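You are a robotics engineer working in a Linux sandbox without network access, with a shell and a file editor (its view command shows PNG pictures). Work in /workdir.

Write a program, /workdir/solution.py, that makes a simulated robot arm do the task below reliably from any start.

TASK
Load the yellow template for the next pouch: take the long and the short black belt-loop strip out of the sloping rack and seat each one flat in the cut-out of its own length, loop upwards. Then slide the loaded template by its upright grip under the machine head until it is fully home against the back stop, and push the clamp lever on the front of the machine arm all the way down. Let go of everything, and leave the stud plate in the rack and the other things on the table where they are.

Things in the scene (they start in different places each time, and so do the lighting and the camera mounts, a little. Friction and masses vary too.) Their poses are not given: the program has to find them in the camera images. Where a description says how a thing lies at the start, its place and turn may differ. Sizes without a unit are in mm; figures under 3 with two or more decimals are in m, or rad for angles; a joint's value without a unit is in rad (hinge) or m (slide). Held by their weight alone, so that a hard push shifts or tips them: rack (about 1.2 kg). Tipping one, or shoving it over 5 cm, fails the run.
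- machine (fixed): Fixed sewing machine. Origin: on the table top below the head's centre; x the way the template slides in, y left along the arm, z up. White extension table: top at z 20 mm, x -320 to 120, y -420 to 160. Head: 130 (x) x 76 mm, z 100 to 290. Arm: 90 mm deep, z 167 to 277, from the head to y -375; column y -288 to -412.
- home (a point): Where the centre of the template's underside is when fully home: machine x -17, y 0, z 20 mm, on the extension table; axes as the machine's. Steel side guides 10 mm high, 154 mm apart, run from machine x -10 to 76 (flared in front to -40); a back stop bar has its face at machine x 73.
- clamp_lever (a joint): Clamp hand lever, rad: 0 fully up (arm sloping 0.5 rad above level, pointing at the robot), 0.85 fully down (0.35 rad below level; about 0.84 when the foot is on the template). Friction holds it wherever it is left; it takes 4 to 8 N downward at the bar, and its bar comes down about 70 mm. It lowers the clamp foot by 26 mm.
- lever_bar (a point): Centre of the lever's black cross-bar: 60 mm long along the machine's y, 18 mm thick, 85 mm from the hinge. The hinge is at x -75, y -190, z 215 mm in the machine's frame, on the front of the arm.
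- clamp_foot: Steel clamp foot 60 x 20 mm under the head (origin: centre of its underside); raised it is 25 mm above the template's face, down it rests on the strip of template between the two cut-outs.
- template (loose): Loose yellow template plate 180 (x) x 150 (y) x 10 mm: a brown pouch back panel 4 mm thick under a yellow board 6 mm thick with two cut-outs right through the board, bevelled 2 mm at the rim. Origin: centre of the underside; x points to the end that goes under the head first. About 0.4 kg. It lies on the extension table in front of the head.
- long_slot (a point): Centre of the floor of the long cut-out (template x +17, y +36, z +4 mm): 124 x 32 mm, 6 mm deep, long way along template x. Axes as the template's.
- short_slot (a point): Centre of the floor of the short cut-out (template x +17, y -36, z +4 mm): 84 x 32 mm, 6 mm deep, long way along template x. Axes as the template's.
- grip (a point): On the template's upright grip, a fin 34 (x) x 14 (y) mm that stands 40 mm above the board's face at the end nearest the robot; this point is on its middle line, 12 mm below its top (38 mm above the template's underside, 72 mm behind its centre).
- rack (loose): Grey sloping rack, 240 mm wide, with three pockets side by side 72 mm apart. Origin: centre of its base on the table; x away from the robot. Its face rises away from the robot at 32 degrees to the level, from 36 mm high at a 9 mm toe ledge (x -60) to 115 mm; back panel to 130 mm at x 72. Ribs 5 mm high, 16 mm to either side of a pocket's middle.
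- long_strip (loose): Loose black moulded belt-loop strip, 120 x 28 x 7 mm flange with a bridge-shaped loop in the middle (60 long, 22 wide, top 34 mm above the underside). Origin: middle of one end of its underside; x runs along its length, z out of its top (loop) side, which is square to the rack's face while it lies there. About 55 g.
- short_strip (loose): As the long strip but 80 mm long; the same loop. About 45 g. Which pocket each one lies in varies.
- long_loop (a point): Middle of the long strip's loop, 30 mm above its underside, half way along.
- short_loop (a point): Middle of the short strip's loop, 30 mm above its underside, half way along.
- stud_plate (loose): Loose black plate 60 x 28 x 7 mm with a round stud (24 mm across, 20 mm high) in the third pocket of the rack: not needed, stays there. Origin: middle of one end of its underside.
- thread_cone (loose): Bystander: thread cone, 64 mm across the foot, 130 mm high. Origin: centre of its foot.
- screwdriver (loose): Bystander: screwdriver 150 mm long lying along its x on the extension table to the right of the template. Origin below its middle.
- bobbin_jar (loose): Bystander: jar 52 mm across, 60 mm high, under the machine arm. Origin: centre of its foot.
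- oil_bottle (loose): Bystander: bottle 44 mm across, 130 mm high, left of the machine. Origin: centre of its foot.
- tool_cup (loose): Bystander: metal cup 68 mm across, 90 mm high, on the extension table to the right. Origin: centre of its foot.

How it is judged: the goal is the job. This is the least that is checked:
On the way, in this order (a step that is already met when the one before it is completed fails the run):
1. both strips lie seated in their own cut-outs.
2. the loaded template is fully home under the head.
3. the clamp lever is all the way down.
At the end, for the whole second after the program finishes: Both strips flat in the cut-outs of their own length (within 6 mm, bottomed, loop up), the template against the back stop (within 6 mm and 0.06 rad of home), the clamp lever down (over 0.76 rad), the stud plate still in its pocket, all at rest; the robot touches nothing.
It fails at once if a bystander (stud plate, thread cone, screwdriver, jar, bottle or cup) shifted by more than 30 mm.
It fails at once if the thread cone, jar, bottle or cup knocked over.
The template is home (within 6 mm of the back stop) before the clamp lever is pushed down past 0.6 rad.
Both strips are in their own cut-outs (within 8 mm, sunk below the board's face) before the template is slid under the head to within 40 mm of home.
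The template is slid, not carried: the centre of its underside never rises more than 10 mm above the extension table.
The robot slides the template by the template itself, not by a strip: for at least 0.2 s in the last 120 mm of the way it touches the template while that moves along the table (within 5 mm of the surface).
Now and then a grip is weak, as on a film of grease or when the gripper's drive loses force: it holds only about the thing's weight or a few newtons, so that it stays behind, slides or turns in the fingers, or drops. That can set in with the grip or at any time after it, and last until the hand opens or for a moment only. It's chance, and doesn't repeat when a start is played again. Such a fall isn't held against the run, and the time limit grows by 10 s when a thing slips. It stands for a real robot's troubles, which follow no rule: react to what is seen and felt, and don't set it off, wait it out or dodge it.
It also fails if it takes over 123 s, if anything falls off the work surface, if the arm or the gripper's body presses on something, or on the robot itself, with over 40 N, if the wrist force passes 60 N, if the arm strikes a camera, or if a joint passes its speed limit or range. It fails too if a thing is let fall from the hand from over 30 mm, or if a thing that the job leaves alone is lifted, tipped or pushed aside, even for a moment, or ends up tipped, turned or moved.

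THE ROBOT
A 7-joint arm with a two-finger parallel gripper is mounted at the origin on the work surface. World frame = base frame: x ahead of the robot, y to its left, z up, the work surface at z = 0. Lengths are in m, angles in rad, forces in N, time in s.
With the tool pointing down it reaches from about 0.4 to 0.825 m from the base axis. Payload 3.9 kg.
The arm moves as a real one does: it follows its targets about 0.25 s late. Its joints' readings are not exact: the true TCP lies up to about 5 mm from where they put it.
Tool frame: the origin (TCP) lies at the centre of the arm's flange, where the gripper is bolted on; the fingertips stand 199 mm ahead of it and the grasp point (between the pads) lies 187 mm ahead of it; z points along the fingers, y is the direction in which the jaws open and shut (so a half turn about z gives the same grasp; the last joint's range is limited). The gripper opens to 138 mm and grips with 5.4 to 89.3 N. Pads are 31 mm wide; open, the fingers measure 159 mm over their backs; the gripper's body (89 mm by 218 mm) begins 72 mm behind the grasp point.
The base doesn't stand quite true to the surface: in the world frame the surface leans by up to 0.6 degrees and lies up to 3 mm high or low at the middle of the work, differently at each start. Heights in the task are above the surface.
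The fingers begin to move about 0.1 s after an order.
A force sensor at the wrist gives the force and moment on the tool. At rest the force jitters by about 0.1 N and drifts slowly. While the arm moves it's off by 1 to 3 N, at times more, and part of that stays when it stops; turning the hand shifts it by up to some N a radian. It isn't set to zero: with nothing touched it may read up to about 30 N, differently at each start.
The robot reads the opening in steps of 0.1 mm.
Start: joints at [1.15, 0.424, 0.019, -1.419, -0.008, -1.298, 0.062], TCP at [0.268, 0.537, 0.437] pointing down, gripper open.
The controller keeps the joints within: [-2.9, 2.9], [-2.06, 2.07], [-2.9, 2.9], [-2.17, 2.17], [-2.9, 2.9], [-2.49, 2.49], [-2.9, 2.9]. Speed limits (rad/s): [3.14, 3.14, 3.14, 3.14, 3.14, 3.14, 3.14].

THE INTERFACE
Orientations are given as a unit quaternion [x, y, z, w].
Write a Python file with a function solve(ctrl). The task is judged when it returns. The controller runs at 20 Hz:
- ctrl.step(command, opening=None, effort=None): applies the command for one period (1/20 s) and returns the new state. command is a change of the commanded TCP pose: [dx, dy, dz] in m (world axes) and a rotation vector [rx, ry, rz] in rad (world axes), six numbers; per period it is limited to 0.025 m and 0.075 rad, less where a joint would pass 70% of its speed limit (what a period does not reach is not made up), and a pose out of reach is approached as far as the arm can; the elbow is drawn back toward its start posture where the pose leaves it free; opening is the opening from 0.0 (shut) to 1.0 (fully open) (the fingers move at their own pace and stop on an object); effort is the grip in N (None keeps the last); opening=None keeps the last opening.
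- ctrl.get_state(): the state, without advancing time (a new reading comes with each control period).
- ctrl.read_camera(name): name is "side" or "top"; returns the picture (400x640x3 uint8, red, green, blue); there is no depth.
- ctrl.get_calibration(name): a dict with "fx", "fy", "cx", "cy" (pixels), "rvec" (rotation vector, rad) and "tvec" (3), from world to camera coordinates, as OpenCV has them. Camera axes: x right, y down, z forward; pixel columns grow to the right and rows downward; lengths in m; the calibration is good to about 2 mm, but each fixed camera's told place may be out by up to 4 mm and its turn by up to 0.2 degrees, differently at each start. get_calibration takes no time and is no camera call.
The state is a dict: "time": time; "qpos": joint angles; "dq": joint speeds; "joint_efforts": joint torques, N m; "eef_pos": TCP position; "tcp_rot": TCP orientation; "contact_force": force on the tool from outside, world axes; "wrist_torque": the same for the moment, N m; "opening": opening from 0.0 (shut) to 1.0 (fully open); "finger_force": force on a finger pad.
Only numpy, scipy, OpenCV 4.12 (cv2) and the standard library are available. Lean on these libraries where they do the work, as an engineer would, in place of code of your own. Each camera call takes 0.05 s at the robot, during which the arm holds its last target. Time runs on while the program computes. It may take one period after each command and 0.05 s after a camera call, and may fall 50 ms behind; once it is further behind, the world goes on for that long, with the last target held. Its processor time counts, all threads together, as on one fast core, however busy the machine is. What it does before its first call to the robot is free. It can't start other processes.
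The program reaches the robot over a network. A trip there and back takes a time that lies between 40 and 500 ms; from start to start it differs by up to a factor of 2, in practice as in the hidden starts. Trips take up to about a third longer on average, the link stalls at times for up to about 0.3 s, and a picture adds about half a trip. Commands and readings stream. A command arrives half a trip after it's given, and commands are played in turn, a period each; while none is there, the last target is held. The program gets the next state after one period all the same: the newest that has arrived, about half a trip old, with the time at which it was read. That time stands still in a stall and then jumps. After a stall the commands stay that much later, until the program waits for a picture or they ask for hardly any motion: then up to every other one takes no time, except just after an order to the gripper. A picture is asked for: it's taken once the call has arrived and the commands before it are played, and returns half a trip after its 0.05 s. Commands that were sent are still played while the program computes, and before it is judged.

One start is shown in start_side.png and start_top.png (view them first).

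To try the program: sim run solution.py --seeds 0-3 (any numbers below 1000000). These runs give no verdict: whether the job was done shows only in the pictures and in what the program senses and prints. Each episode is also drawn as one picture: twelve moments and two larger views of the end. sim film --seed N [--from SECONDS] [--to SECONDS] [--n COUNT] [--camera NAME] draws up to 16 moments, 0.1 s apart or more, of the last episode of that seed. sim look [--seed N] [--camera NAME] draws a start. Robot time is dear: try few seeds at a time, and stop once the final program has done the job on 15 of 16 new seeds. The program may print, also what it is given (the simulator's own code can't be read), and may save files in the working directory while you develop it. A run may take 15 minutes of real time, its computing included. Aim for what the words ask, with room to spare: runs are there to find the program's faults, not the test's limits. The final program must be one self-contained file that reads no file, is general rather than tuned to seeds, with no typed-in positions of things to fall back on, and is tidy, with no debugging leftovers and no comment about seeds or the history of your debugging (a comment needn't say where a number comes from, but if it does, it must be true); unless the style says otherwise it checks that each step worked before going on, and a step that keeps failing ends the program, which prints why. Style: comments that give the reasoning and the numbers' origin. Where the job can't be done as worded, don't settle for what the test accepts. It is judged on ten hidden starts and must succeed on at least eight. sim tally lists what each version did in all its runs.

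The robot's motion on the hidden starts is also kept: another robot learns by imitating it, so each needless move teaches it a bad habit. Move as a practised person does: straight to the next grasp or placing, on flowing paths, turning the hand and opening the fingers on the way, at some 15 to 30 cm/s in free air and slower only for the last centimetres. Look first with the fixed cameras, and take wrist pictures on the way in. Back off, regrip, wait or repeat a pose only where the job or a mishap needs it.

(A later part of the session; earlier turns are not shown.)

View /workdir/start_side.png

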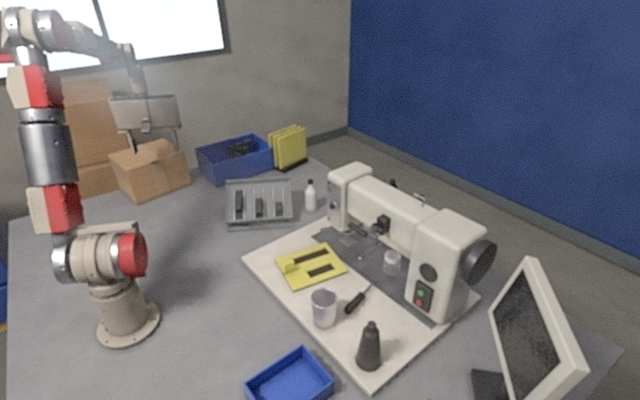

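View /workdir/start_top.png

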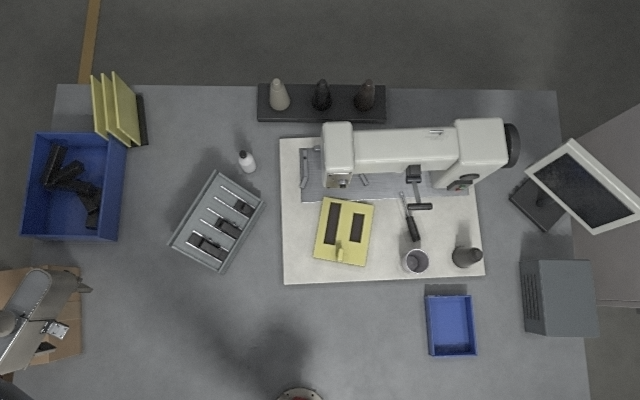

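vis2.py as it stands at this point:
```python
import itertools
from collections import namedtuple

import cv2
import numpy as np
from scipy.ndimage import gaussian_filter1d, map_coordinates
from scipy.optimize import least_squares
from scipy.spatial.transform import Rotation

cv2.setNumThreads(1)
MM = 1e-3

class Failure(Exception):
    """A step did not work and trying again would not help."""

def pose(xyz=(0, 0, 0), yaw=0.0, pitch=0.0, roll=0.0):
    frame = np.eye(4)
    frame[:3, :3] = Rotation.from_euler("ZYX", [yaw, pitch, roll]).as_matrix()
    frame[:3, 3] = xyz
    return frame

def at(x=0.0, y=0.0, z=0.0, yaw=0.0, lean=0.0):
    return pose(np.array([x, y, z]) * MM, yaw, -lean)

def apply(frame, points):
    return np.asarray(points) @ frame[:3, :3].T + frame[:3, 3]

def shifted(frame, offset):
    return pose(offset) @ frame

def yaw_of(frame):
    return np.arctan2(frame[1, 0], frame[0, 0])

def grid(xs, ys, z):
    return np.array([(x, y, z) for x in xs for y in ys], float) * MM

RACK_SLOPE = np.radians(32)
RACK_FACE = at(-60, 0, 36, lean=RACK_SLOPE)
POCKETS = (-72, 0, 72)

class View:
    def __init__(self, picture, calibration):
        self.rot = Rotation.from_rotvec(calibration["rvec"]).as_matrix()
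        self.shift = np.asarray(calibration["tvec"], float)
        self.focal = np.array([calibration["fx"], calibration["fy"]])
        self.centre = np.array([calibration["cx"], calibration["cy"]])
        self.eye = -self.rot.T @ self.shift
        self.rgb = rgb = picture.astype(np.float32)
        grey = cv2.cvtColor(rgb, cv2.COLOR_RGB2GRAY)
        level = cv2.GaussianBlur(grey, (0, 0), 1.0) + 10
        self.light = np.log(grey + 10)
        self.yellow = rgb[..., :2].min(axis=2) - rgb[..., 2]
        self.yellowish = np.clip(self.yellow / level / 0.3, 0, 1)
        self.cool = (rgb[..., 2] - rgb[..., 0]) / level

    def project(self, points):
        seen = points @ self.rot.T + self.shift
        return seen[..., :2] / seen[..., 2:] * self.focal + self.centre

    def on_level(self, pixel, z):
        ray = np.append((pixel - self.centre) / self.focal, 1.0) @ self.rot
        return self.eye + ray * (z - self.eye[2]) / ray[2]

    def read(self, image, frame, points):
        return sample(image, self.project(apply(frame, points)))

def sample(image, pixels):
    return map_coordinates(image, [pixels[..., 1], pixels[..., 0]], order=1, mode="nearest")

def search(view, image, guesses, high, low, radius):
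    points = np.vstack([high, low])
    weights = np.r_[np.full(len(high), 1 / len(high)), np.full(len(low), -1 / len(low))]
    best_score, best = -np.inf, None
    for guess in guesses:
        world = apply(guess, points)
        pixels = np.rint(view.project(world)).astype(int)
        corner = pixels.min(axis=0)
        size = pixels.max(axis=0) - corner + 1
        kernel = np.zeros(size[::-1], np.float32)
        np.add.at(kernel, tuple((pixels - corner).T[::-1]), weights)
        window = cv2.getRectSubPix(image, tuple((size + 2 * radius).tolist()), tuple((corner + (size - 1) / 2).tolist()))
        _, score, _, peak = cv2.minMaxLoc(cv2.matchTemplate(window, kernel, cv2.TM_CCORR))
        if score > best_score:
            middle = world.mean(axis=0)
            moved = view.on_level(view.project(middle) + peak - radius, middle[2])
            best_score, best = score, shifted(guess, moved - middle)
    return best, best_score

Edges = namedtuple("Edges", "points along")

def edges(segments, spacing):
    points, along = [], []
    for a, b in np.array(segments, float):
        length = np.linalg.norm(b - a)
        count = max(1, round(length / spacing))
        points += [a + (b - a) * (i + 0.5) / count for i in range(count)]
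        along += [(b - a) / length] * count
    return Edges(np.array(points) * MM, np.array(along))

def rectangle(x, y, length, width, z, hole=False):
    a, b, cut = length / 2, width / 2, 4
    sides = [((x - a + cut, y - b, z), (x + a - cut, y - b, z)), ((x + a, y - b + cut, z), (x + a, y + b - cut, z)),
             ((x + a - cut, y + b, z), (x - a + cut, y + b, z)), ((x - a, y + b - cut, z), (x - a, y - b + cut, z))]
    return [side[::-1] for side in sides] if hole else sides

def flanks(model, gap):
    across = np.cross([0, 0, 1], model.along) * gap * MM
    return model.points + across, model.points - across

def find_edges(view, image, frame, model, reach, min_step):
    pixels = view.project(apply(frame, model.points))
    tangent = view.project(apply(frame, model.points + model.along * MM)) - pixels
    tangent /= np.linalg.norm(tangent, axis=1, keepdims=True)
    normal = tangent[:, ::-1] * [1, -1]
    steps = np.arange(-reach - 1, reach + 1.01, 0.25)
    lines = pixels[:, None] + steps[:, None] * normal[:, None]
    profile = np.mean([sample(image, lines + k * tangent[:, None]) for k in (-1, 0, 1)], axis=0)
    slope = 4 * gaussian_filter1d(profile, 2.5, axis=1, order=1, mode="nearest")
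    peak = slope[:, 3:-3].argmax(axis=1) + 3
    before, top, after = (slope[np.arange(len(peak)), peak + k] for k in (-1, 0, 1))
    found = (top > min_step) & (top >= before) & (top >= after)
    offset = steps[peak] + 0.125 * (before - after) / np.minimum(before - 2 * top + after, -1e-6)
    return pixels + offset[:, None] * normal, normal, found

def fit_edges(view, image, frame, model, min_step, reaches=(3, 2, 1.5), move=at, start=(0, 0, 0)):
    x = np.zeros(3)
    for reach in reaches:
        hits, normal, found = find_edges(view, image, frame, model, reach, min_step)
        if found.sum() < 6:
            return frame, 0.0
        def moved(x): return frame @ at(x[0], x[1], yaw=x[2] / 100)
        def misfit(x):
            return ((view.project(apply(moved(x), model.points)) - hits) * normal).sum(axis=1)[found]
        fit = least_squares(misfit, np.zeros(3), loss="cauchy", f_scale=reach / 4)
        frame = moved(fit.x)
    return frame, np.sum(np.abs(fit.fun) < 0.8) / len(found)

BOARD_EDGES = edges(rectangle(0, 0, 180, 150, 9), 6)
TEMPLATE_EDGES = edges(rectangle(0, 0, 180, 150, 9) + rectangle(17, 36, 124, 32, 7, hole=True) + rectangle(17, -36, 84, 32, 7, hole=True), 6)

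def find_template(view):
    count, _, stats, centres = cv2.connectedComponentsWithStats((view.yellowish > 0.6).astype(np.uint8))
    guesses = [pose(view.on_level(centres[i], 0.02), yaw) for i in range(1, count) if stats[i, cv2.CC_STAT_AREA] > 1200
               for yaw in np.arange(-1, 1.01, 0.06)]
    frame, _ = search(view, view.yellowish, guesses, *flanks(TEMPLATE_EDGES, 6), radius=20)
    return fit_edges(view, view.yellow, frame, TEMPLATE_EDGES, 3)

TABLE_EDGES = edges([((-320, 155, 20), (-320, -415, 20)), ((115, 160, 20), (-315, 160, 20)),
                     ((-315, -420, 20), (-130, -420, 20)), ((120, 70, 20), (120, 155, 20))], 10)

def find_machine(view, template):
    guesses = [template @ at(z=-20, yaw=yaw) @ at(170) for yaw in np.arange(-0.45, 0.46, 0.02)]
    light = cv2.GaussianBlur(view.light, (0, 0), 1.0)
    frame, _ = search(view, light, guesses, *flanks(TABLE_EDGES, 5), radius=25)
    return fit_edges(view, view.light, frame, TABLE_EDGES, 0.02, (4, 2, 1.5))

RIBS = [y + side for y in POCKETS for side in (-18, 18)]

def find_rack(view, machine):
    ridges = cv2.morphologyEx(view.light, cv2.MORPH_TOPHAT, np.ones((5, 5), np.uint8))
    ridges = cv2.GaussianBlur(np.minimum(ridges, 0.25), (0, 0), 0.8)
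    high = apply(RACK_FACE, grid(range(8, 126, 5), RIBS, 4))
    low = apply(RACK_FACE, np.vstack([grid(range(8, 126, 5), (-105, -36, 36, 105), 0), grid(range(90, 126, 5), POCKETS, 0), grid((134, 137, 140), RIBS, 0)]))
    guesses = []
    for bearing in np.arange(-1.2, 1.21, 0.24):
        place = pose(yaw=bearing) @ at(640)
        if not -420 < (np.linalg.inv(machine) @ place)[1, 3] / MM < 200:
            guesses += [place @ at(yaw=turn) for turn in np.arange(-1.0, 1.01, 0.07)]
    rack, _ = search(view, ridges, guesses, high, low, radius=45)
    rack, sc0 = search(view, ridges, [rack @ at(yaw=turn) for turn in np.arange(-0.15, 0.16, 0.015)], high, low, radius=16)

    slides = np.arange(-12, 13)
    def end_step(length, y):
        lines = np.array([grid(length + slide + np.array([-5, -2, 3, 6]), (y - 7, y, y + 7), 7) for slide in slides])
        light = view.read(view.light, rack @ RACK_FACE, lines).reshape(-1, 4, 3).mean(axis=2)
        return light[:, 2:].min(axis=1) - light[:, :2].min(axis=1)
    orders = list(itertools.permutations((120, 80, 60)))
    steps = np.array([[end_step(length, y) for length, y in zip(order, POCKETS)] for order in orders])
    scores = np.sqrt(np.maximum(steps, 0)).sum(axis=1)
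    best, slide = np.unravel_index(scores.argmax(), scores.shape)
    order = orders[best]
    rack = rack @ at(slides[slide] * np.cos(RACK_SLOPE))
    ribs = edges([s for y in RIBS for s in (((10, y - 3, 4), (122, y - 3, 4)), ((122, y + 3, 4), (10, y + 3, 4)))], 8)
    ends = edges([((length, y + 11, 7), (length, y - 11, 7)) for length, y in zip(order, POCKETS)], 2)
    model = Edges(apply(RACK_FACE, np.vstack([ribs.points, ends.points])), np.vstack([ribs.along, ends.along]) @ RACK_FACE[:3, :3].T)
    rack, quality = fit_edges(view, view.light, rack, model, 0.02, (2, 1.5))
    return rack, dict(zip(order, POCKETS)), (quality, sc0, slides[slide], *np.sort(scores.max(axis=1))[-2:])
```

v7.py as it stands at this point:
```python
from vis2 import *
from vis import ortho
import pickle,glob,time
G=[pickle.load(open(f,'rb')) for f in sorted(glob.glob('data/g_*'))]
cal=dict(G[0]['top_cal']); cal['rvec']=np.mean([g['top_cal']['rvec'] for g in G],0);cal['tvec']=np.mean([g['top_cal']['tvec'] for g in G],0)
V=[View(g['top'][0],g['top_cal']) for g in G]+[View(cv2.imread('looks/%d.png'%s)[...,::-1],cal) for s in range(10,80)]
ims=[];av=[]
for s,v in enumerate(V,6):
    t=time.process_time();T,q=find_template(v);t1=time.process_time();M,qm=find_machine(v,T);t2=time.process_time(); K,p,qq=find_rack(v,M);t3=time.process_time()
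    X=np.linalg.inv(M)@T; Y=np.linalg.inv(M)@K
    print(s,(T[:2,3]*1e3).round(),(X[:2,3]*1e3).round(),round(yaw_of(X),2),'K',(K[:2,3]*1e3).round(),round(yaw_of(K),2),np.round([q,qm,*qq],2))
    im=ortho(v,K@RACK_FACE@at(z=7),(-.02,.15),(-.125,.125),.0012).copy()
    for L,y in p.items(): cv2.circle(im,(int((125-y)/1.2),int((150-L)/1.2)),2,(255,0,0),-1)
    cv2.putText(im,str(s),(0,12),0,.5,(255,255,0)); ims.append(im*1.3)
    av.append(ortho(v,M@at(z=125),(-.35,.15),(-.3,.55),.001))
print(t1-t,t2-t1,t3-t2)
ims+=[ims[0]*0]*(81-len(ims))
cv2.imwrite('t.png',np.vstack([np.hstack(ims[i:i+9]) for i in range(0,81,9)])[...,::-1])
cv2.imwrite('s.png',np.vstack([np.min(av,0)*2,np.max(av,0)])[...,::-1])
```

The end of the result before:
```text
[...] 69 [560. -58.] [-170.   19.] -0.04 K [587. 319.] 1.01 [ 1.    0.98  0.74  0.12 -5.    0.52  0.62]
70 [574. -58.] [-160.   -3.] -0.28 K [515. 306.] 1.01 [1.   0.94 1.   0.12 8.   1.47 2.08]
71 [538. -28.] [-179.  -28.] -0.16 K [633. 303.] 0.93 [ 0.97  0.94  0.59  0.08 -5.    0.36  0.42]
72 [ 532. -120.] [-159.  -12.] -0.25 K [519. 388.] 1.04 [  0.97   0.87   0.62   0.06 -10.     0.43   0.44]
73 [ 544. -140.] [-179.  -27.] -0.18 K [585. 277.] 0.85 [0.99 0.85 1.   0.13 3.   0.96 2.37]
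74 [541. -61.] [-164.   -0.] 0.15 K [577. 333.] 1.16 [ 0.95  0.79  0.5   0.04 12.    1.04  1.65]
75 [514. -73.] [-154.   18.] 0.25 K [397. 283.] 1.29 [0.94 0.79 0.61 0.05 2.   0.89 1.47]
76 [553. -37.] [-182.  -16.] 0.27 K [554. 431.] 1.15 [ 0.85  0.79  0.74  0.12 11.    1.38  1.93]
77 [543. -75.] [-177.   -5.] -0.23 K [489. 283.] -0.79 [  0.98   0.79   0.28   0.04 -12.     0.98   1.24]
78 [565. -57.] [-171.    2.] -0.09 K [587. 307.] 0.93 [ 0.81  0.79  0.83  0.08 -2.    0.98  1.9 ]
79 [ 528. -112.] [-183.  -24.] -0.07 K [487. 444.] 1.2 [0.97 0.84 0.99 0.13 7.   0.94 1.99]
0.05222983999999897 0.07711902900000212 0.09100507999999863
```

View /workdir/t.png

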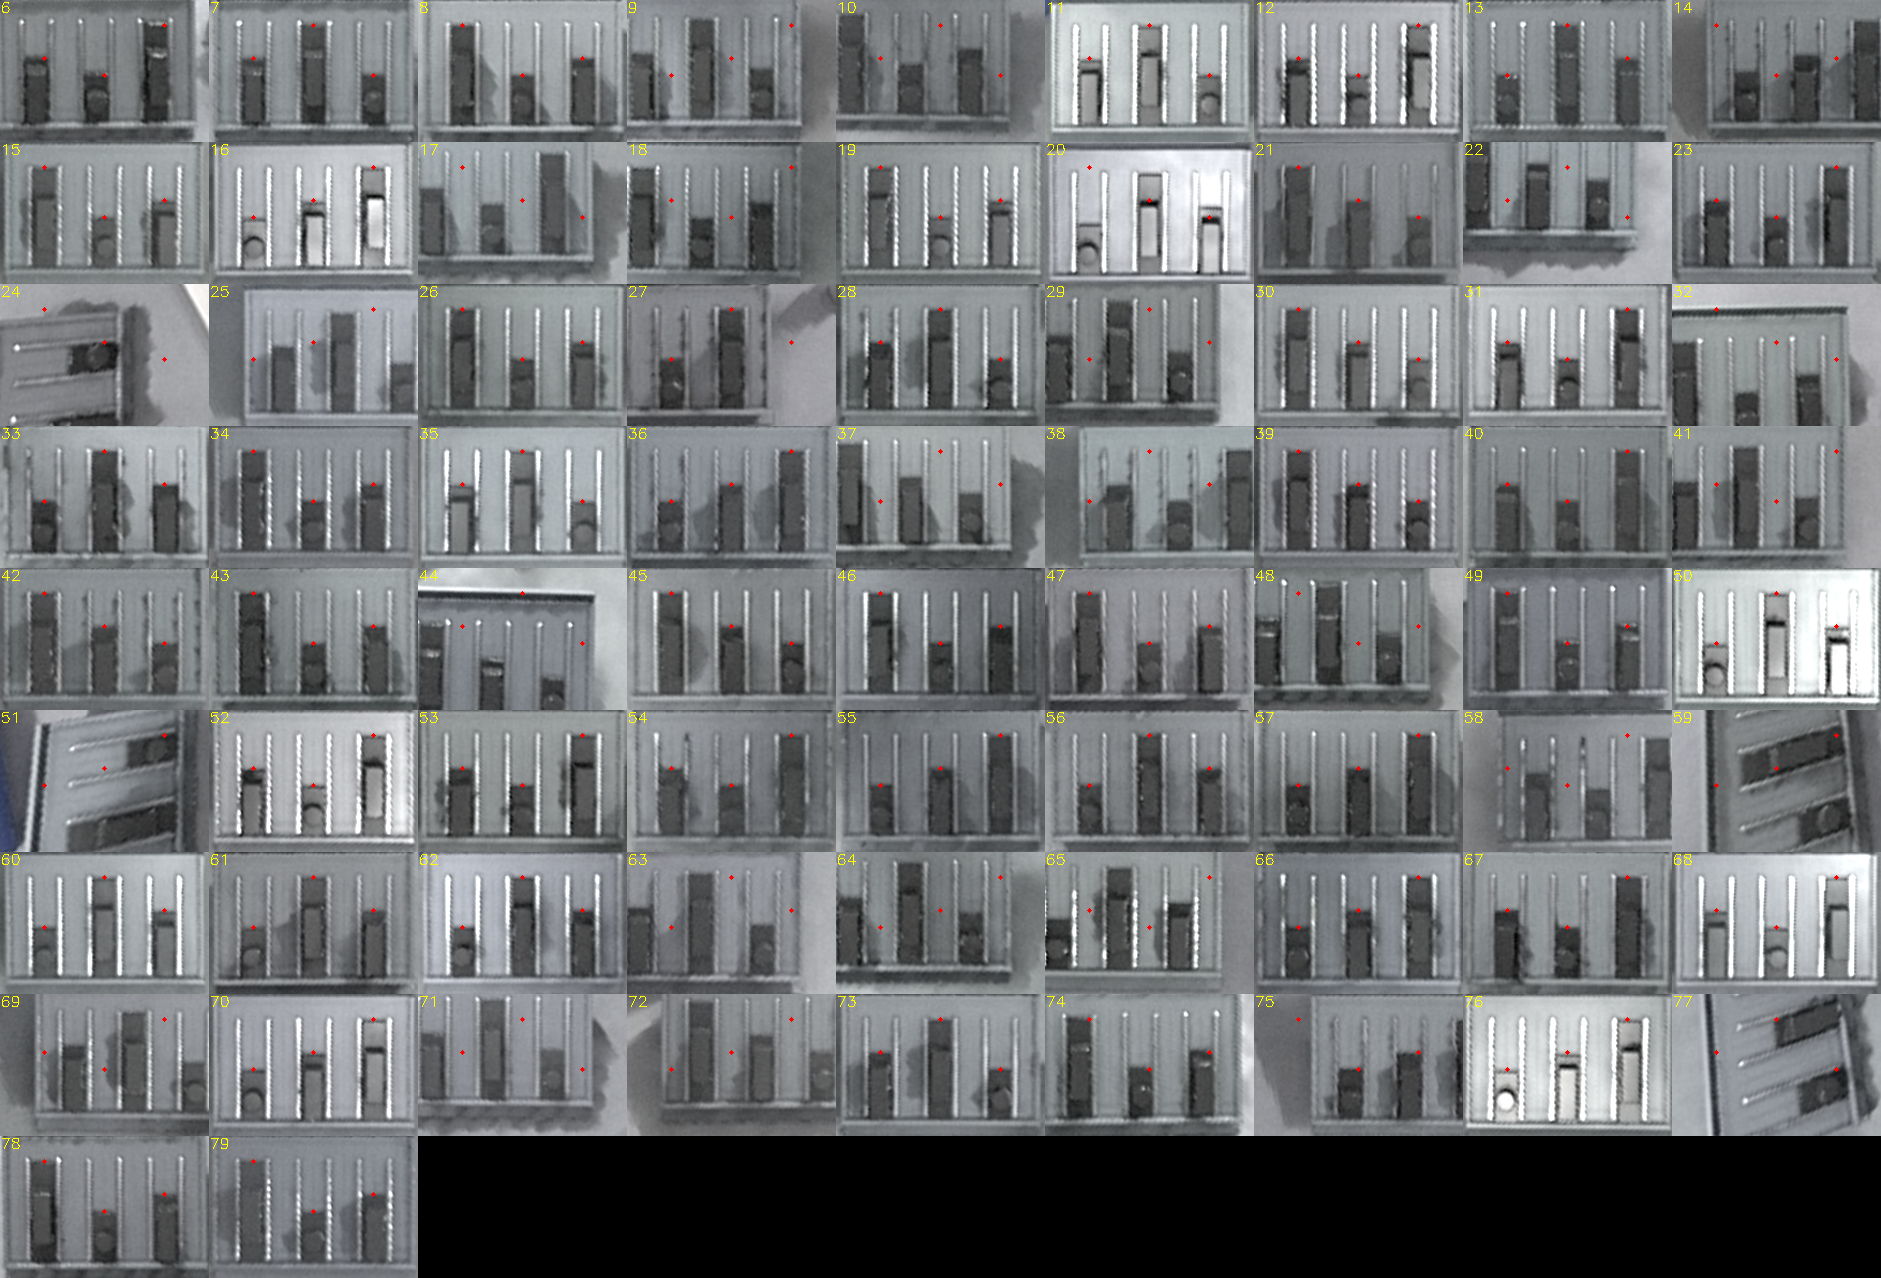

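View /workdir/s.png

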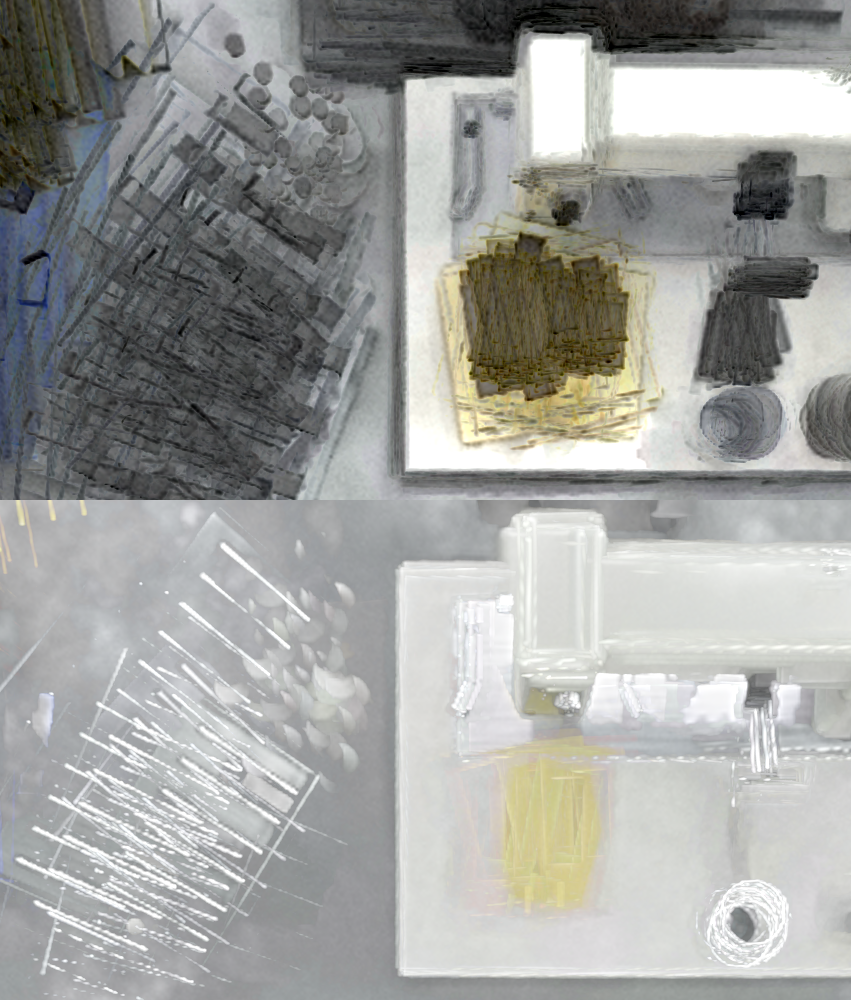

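```bash
cd /workdir; python3 - <<'E'
s=open('vis2.py').read()
a=s.index('def search('); b=s.index('Edges = ')
s=s[:a]+'''def search(view, guesses, radius, *cues):
    best_score, best = -np.inf, None
    for guess in guesses:
        scores = 0
        for image, high, low in cues:
            world = apply(guess, np.vstack([high, low]))
            pixels = np.rint(view.project(world)).astype(int)
            corner = pixels.min(axis=0)
            size = pixels.max(axis=0) - corner + 1
            kernel = np.zeros(size[::-1], np.float32)
            np.add.at(kernel, tuple((pixels - corner).T[::-1]),
                      np.r_[np.full(len(high), 1 / len(high)), np.full(len(low), -1 / len(low))])
            window = cv2.getRectSubPix(image, (size + 2 * radius).tolist(), (corner + (size - 1) / 2).tolist())
            scores = scores + cv2.matchTemplate(window, kernel, cv2.TM_CCORR)
        _, score, _, peak = cv2.minMaxLoc(scores)
        if score > best_score:
            middle = world.mean(axis=0)
            moved = view.on_level(view.project(middle) + peak - radius, middle[2])
            best_score, best = score, shifted(guess, moved - middle)
    return best, best_score

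'''+s[b:]
s=s.replace("search(view, view.yellowish, guesses, *flanks(TEMPLATE_EDGES, 6), radius=20)","search(view, guesses, 20, (view.yellowish, *flanks(TEMPLATE_EDGES, 6)))")
s=s.replace("search(view, light, guesses, *flanks(TABLE_EDGES, 5), radius=25)","search(view, guesses, 25, (light, *flanks(TABLE_EDGES, 5)))")
a=s.index('def find_rack'); b=s.index("    ribs = edges(")
s=s[:a]+'''def find_rack(view, machine):
    ridges = cv2.morphologyEx(view.light, cv2.MORPH_TOPHAT, np.ones((5, 5), np.uint8))
    ridges = cv2.GaussianBlur(np.minimum(ridges, 0.25), (0, 0), 0.8)
    smooth = cv2.medianBlur(view.light, 3)
    blobs = 0.4 * np.minimum(cv2.morphologyEx(smooth, cv2.MORPH_BLACKHAT, np.ones((15, 15), np.uint8)), 0.6)
    def on_face(*parts):
        return apply(RACK_FACE, np.vstack(parts))
    up = range(5, 121, 5)
    cues = ((ridges, on_face(grid(up, RIBS, 4)),
             on_face(grid(up, (-105, -36, 36, 105), 0), grid(up[-7:], POCKETS, 0), grid((129, 132, 135), RIBS, 0))),
            (blobs, on_face(grid(up[:11], [y + k for y in POCKETS for k in (-10, 0, 10)], 7)),
             on_face(grid(up[:11], (-105, -40, -32, 32, 40, 105), 0), grid((-6, -3, 128, 133), [y + k for y in POCKETS for k in (-8, 0, 8)], 5))))
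    guesses = []
    for bearing in np.arange(-1.2, 1.21, 0.24):
        place = pose(yaw=bearing) @ at(640)
        if not -420 < (np.linalg.inv(machine) @ place)[1, 3] / MM < 200:
            guesses += [place @ at(yaw=turn) for turn in np.arange(-1.0, 1.01, 0.07)]
    rack, _ = search(view, guesses, 45, *cues)
    rack, sc0 = search(view, [rack @ at(yaw=turn) for turn in np.arange(-0.15, 0.16, 0.015)], 16, *cues)

    heights = np.arange(40, 136)
    def end_evidence(y):
        light = view.read(view.light, rack @ RACK_FACE, grid(heights, (y - 7, y, y + 7), 7)).reshape(-1, 3).mean(axis=1)
        step = np.zeros(len(heights))
        step[4:-6] = np.minimum(light[7:-3], light[10:]) - np.minimum(light[:-10], light[3:-7])
        beyond = np.array([np.abs(step[i + 10:]).max(initial=0) for i in range(len(heights))])
        return step - beyond
    evidence = np.array([end_evidence(y) for y in POCKETS])
    orders, slides = list(itertools.permutations((120, 80, 60))), np.arange(-6, 7)
    scores = np.array([[evidence[range(3), np.add(order, slide - heights[0])].sum() for slide in slides] for order in orders])
    best, slide = np.unravel_index(scores.argmax(), scores.shape)
    order = orders[best]
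    rack = rack @ at(slides[slide] * np.cos(RACK_SLOPE))
'''+s[b:]
s+='''
def find_bottle(view, machine):
    towards = view.eye - apply(machine, (0, 0.27, 0))
    guess = pose(apply(machine, (0, 0.27, 0)), np.arctan2(towards[1], towards[0]))
    cap = grid((-5, 0, 5), (-5, 0, 5), 128)
    body = np.vstack([grid((17,), (-11, 0, 11), z) for z in (30, 60, 90)]+[grid((0,),(-16,16),95)])
    around = np.vstack([grid((-10,0,10), (-30, 30), z) for z in (30,60,90)])
    return search(view, [guess], 45, (view.light, body, cap), (view.light, body, around))
'''
open('vis2.py','w').write(s)
s=open('v7.py').read()
s=s.replace("    print(s,(T","    B,qb=find_bottle(v,M); bs.append(ortho(v,B@at(z=125),(-.06,.08),(-.06,.06),.0015))\n    print(s,'B',(np.linalg.inv(K)@B*1e3)[:2,3].round(),(np.linalg.inv(M)@B*1e3)[:2,3].round(),round(qb,2),(Y[:2,3]*1e3).round(),np.round(qq,2)) or 0 and print(s,(T").replace("ims=[];av=[]","ims=[];av=[];bs=[]")
s=s.replace("cv2.imwrite('s.png',np.vstack([np.min(av,0)*2,np.max(av,0)])[...,::-1])","bs+=[bs[0]*0];cv2.imwrite('s.png',np.vstack([np.hstack(bs[i:i+15]) for i in range(0,75,15)])[...,::-1])")
open('v7.py','w').write(s)
E
python3 v7.py 2>&1 | grep -v WARN
```

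View /workdir/t.png

View /workdir/s.png

```text
6 B [  18. -289.] [142. 190.] 1.24 [-114.  326.] [ 0.66  0.21 -2.   -0.06  0.83]
7 B [-115. -325.] [ 91. 143.] 1.67 [-154.  386.] [0.87 0.25 2.   0.27 1.37]
8 B [ -70. -187.] [-10. 225.] 1.26 [-130.  384.] [ 1.    0.3   1.   -0.    1.91]
9 B [-139. -413.] [ 98. 126.] 1.46 [-210.  435.] [0.91 0.24 2.   0.09 1.4 ]
10 B [   4. -278.] [-39. 281.] 1.09 [-299.  380.] [ 0.8   0.19 -2.    0.12  1.23]
11 B [-147. -216.] [-18. 240.] 1.27 [-144.  468.] [ 0.99  0.29 -1.    0.61  1.43]
12 B [-163. -344.] [104. 147.] 1.39 [-168.  414.] [ 0.98  0.28  3.   -0.14  1.76]
13 B [-186. -368.] [ 89. 142.] 1.12 [-226.  408.] [0.87 0.24 0.   0.01 1.15]
14 B [  83. -428.] [ 96. 136.] 2.0 [-266.  378.] [0.81 0.21 0.   0.02 1.62]
15 B [-144. -308.] [ 74. 146.] 1.26 [-187.  363.] [ 1.    0.26  3.   -0.06  1.3 ]
16 B [-112. -201.] [ 42. 228.] 1.13 [-106.  404.] [0.88 0.21 1.   1.2  1.27]
17 B [-201. -361.] [110. 146.] 1.24 [-159.  460.] [ 0.84  0.21 -1.    0.    1.5 ]
18 B [ -67. -296.] [-11. 284.] 1.44 [-287.  410.] [ 0.94  0.28  1.   -0.    1.7 ]
19 B [-169. -441.] [ 77. 146.] 1.1 [-297.  435.] [1.   0.28 3.   0.02 1.48]
20 B [  23. -194.] [ 56. 292.] 1.31 [-103.  407.] [0.99 0.25 4.   0.75 1.62]
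21 B [-254. -390.] [ 78. 153.] 1.24 [-294.  432.] [ 0.78  0.15  3.   -0.02  1.21]
22 B [-117. -434.] [108. 149.] 1.92 [-196.  480.] [0.83 0.26 2.   0.13 1.93]
23 B [-107. -380.] [107. 144.] 1.5 [-225.  359.] [1.   0.3  3.   0.   1.56]
24 B [ -19. -396.] [115. 148.] 1.28 [-226.  351.] [ 0.71  0.22 -2.    0.15  1.2 ]
25 B [-103. -263.] [ 94. 146.] 1.41 [-90. 359.] [0.99 0.26 3.   0.07 1.51]
26 B [ -37. -171.] [ 78. 289.] 1.55 [-47. 412.] [1.   0.3  2.   0.05 1.63]
27 B [  81. -405.] [ 82. 148.] 1.75 [-274.  357.] [0.81 0.22 2.   0.04 1.67]
28 B [ -40. -348.] [ 68. 148.] 1.82 [-245.  305.] [0.99 0.29 1.   0.16 1.75]
29 B [ -99. -461.] [131. 154.] 1.07 [-283.  381.] [0.93 0.25 4.   0.24 1.31]
30 B [-115. -274.] [111. 140.] 1.3 [-57. 385.] [ 1.    0.29  4.   -0.06  1.32]
31 B [ 114. -198.] [106. 318.] 1.38 [-122.  319.] [ 0.91  0.29  1.   -0.04  2.04]
32 B [-103. -192.] [ 19. 145.] 1.07 [-122.  312.] [0.86 0.25 2.   0.08 2.03]
33 B [  98. -219.] [  8. 301.] 1.42 [-230.  338.] [0.75 0.28 3.   0.17 1.98]
34 B [-149. -398.] [135. 184.] 0.76 [-155.  495.] [ 1.    0.3   3.   -0.06  1.48]
35 B [  -5. -355.] [108. 134.] 1.3 [-155.  373.] [ 0.89  0.28  6.   -0.05  1.3 ]
36 B [ -67. -365.] [101. 142.] 1.74 [-200.  360.] [ 0.95  0.22  5.   -0.03  1.48]
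37 B [-147. -332.] [ 92. 135.] 1.58 [-108.  438.] [0.97 0.27 2.   0.01 1.6 ]
38 B [  88. -363.] [138. 183.] 0.97 [-186.  369.] [ 0.8   0.21  2.   -0.07  1.77]
39 B [-238. -403.] [ 89. 136.] 1.94 [-203.  502.] [1.   0.32 0.   0.05 1.88]
40 B [ -16. -330.] [ 96. 147.] 1.31 [-170.  343.] [0.94 0.24 3.   0.16 1.36]
41 B [-144. -355.] [ 95. 144.] 0.99 [-198.  392.] [0.96 0.26 2.   0.   1.65]
42 B [   8. -353.] [ 93. 134.] 1.37 [-211.  313.] [0.69 0.17 3.   0.41 0.92]
43 B [-182. -389.] [105. 135.] 1.47 [-195.  443.] [ 0.85  0.27  3.   -0.03  1.96]
44 B [-110.   34.] [-120.  374.] 0.91 [-25. 438.] [ 0.84  0.23 -2.    0.38  1.3 ]
45 B [-117. -279.] [ 97. 136.] 1.5 [-77. 383.] [1.   0.3  2.   0.03 1.61]
46 B [ -19. -351.] [ 98. 133.] 1.28 [-152.  381.] [1.   0.31 3.   0.02 1.75]
47 B [-274. -412.] [ 83. 151.] 1.36 [-302.  462.] [0.96 0.25 3.   0.06 1.53]
48 B [  57. -380.] [147. 175.] 0.9 [-188.  363.] [ 0.85  0.25 -3.   -0.02  0.8 ]
49 B [-113.  -12.] [-52. 275.] 0.76 [ -5. 378.] [ 0.99  0.28 -1.    0.17  1.02]
50 B [ -58. -361.] [106. 133.] 1.59 [-172.  370.] [ 0.89  0.25  5.   -0.45  1.58]
51 B [-232. -489.] [ 99. 141.] 1.33 [-318.  486.] [0.89 0.25 0.   0.34 1.69]
52 B [-107. -273.] [-39. 222.] 1.24 [-257.  418.] [ 0.98  0.29  4.   -0.29  1.93]
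53 B [-181.  -90.] [-123.  148.] 0.98 [-85. 347.] [ 0.99  0.32  5.   -0.2   1.83]
54 B [  38. -206.] [-30. 311.] 1.04 [-229.  375.] [0.87 0.23 2.   0.13 1.54]
55 B [  16. -189.] [-14. 227.] 1.33 [-178.  320.] [ 0.99  0.28  0.   -0.01  1.47]
56 B [-206. -343.] [ 93. 137.] 1.68 [-164.  444.] [1.   0.28 0.   0.05 1.52]
57 B [-209. -360.] [ 92. 141.] 1.31 [-171.  464.] [1.   0.3  1.   0.16 1.78]
58 B [  34. -255.] [ 16. 283.] 1.1 [-233.  348.] [ 0.87  0.25  2.   -0.02  1.35]
59 B [ -54. -392.] [122. 145.] 1.35 [-210.  361.] [0.73 0.22 1.   0.27 1.38]
60 B [ -51. -221.] [ 10. 231.] 1.18 [-132.  408.] [1.   0.31 1.   0.01 1.47]
61 B [ 131. -267.] [ 85. 395.] 1.05 [-212.  380.] [1.   0.21 4.   0.03 1.25]
62 B [-120. -396.] [ 97. 145.] 1.32 [-198.  435.] [1.   0.33 3.   0.05 1.79]
63 B [-291. -210.] [-87. 151.] 0.82 [-223.  483.] [0.74 0.19 1.   0.07 1.52]
64 B [-110. -288.] [-14. 215.] 1.37 [-262.  397.] [0.8  0.24 2.   0.02 1.26]
65 B [-237. -251.] [-123.  146.] 0.98 [-235.  473.] [0.91 0.31 4.   0.2  1.88]
66 B [  -1. -267.] [-36. 237.] 1.41 [-279.  347.] [ 0.92  0.29  5.   -0.05  1.68]
67 B [  98. -350.] [113. 147.] 1.17 [-194.  340.] [0.76 0.26 5.   0.16 2.15]
68 B [ 90. -40.] [102. 404.] 0.96 [ 16. 355.] [ 1.    0.3   6.   -0.16  1.19]
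69 B [-101. -303.] [ 94. 137.] 1.4 [-109.  384.] [1.   0.29 2.   0.07 1.23]
70 B [ -23. -213.] [-43. 224.] 1.19 [-207.  362.] [1.   0.3  2.   0.42 1.35]
71 B [ -86. -217.] [ 24. 148.] 0.74 [-101.  345.] [ 0.94  0.25  1.   -0.07  1.  ]
72 B [-210. -416.] [101. 147.] 1.26 [-211.  494.] [ 0.91  0.18  3.   -0.01  1.11]
73 B [ -39. -361.] [100. 138.] 1.89 [-160.  391.] [1.   0.3  2.   0.01 1.66]
74 B [-153. -321.] [ 96. 135.] 1.54 [-140.  401.] [0.81 0.24 2.   0.35 1.68]
75 B [-106. -392.] [133. 135.] 0.98 [-206.  357.] [0.66 0.21 1.   0.07 1.97]
76 B [-185. -387.] [103. 134.] 1.38 [-179.  459.] [0.6  0.22 2.   1.07 1.16]
77 B [ -43. -372.] [ 75. 147.] 1.19 [-251.  330.] [0.66 0.22 2.   0.06 1.62]
78 B [ -21. -339.] [113. 140.] 1.38 [-141.  365.] [0.84 0.25 3.   0.03 1.11]
79 B [-286. -454.] [ 69. 150.] 1.06 [-324.  516.] [0.99 0.28 6.   0.13 1.2 ]
0.05099909899999844 0.07400468400000193 0.16082285699999943
```

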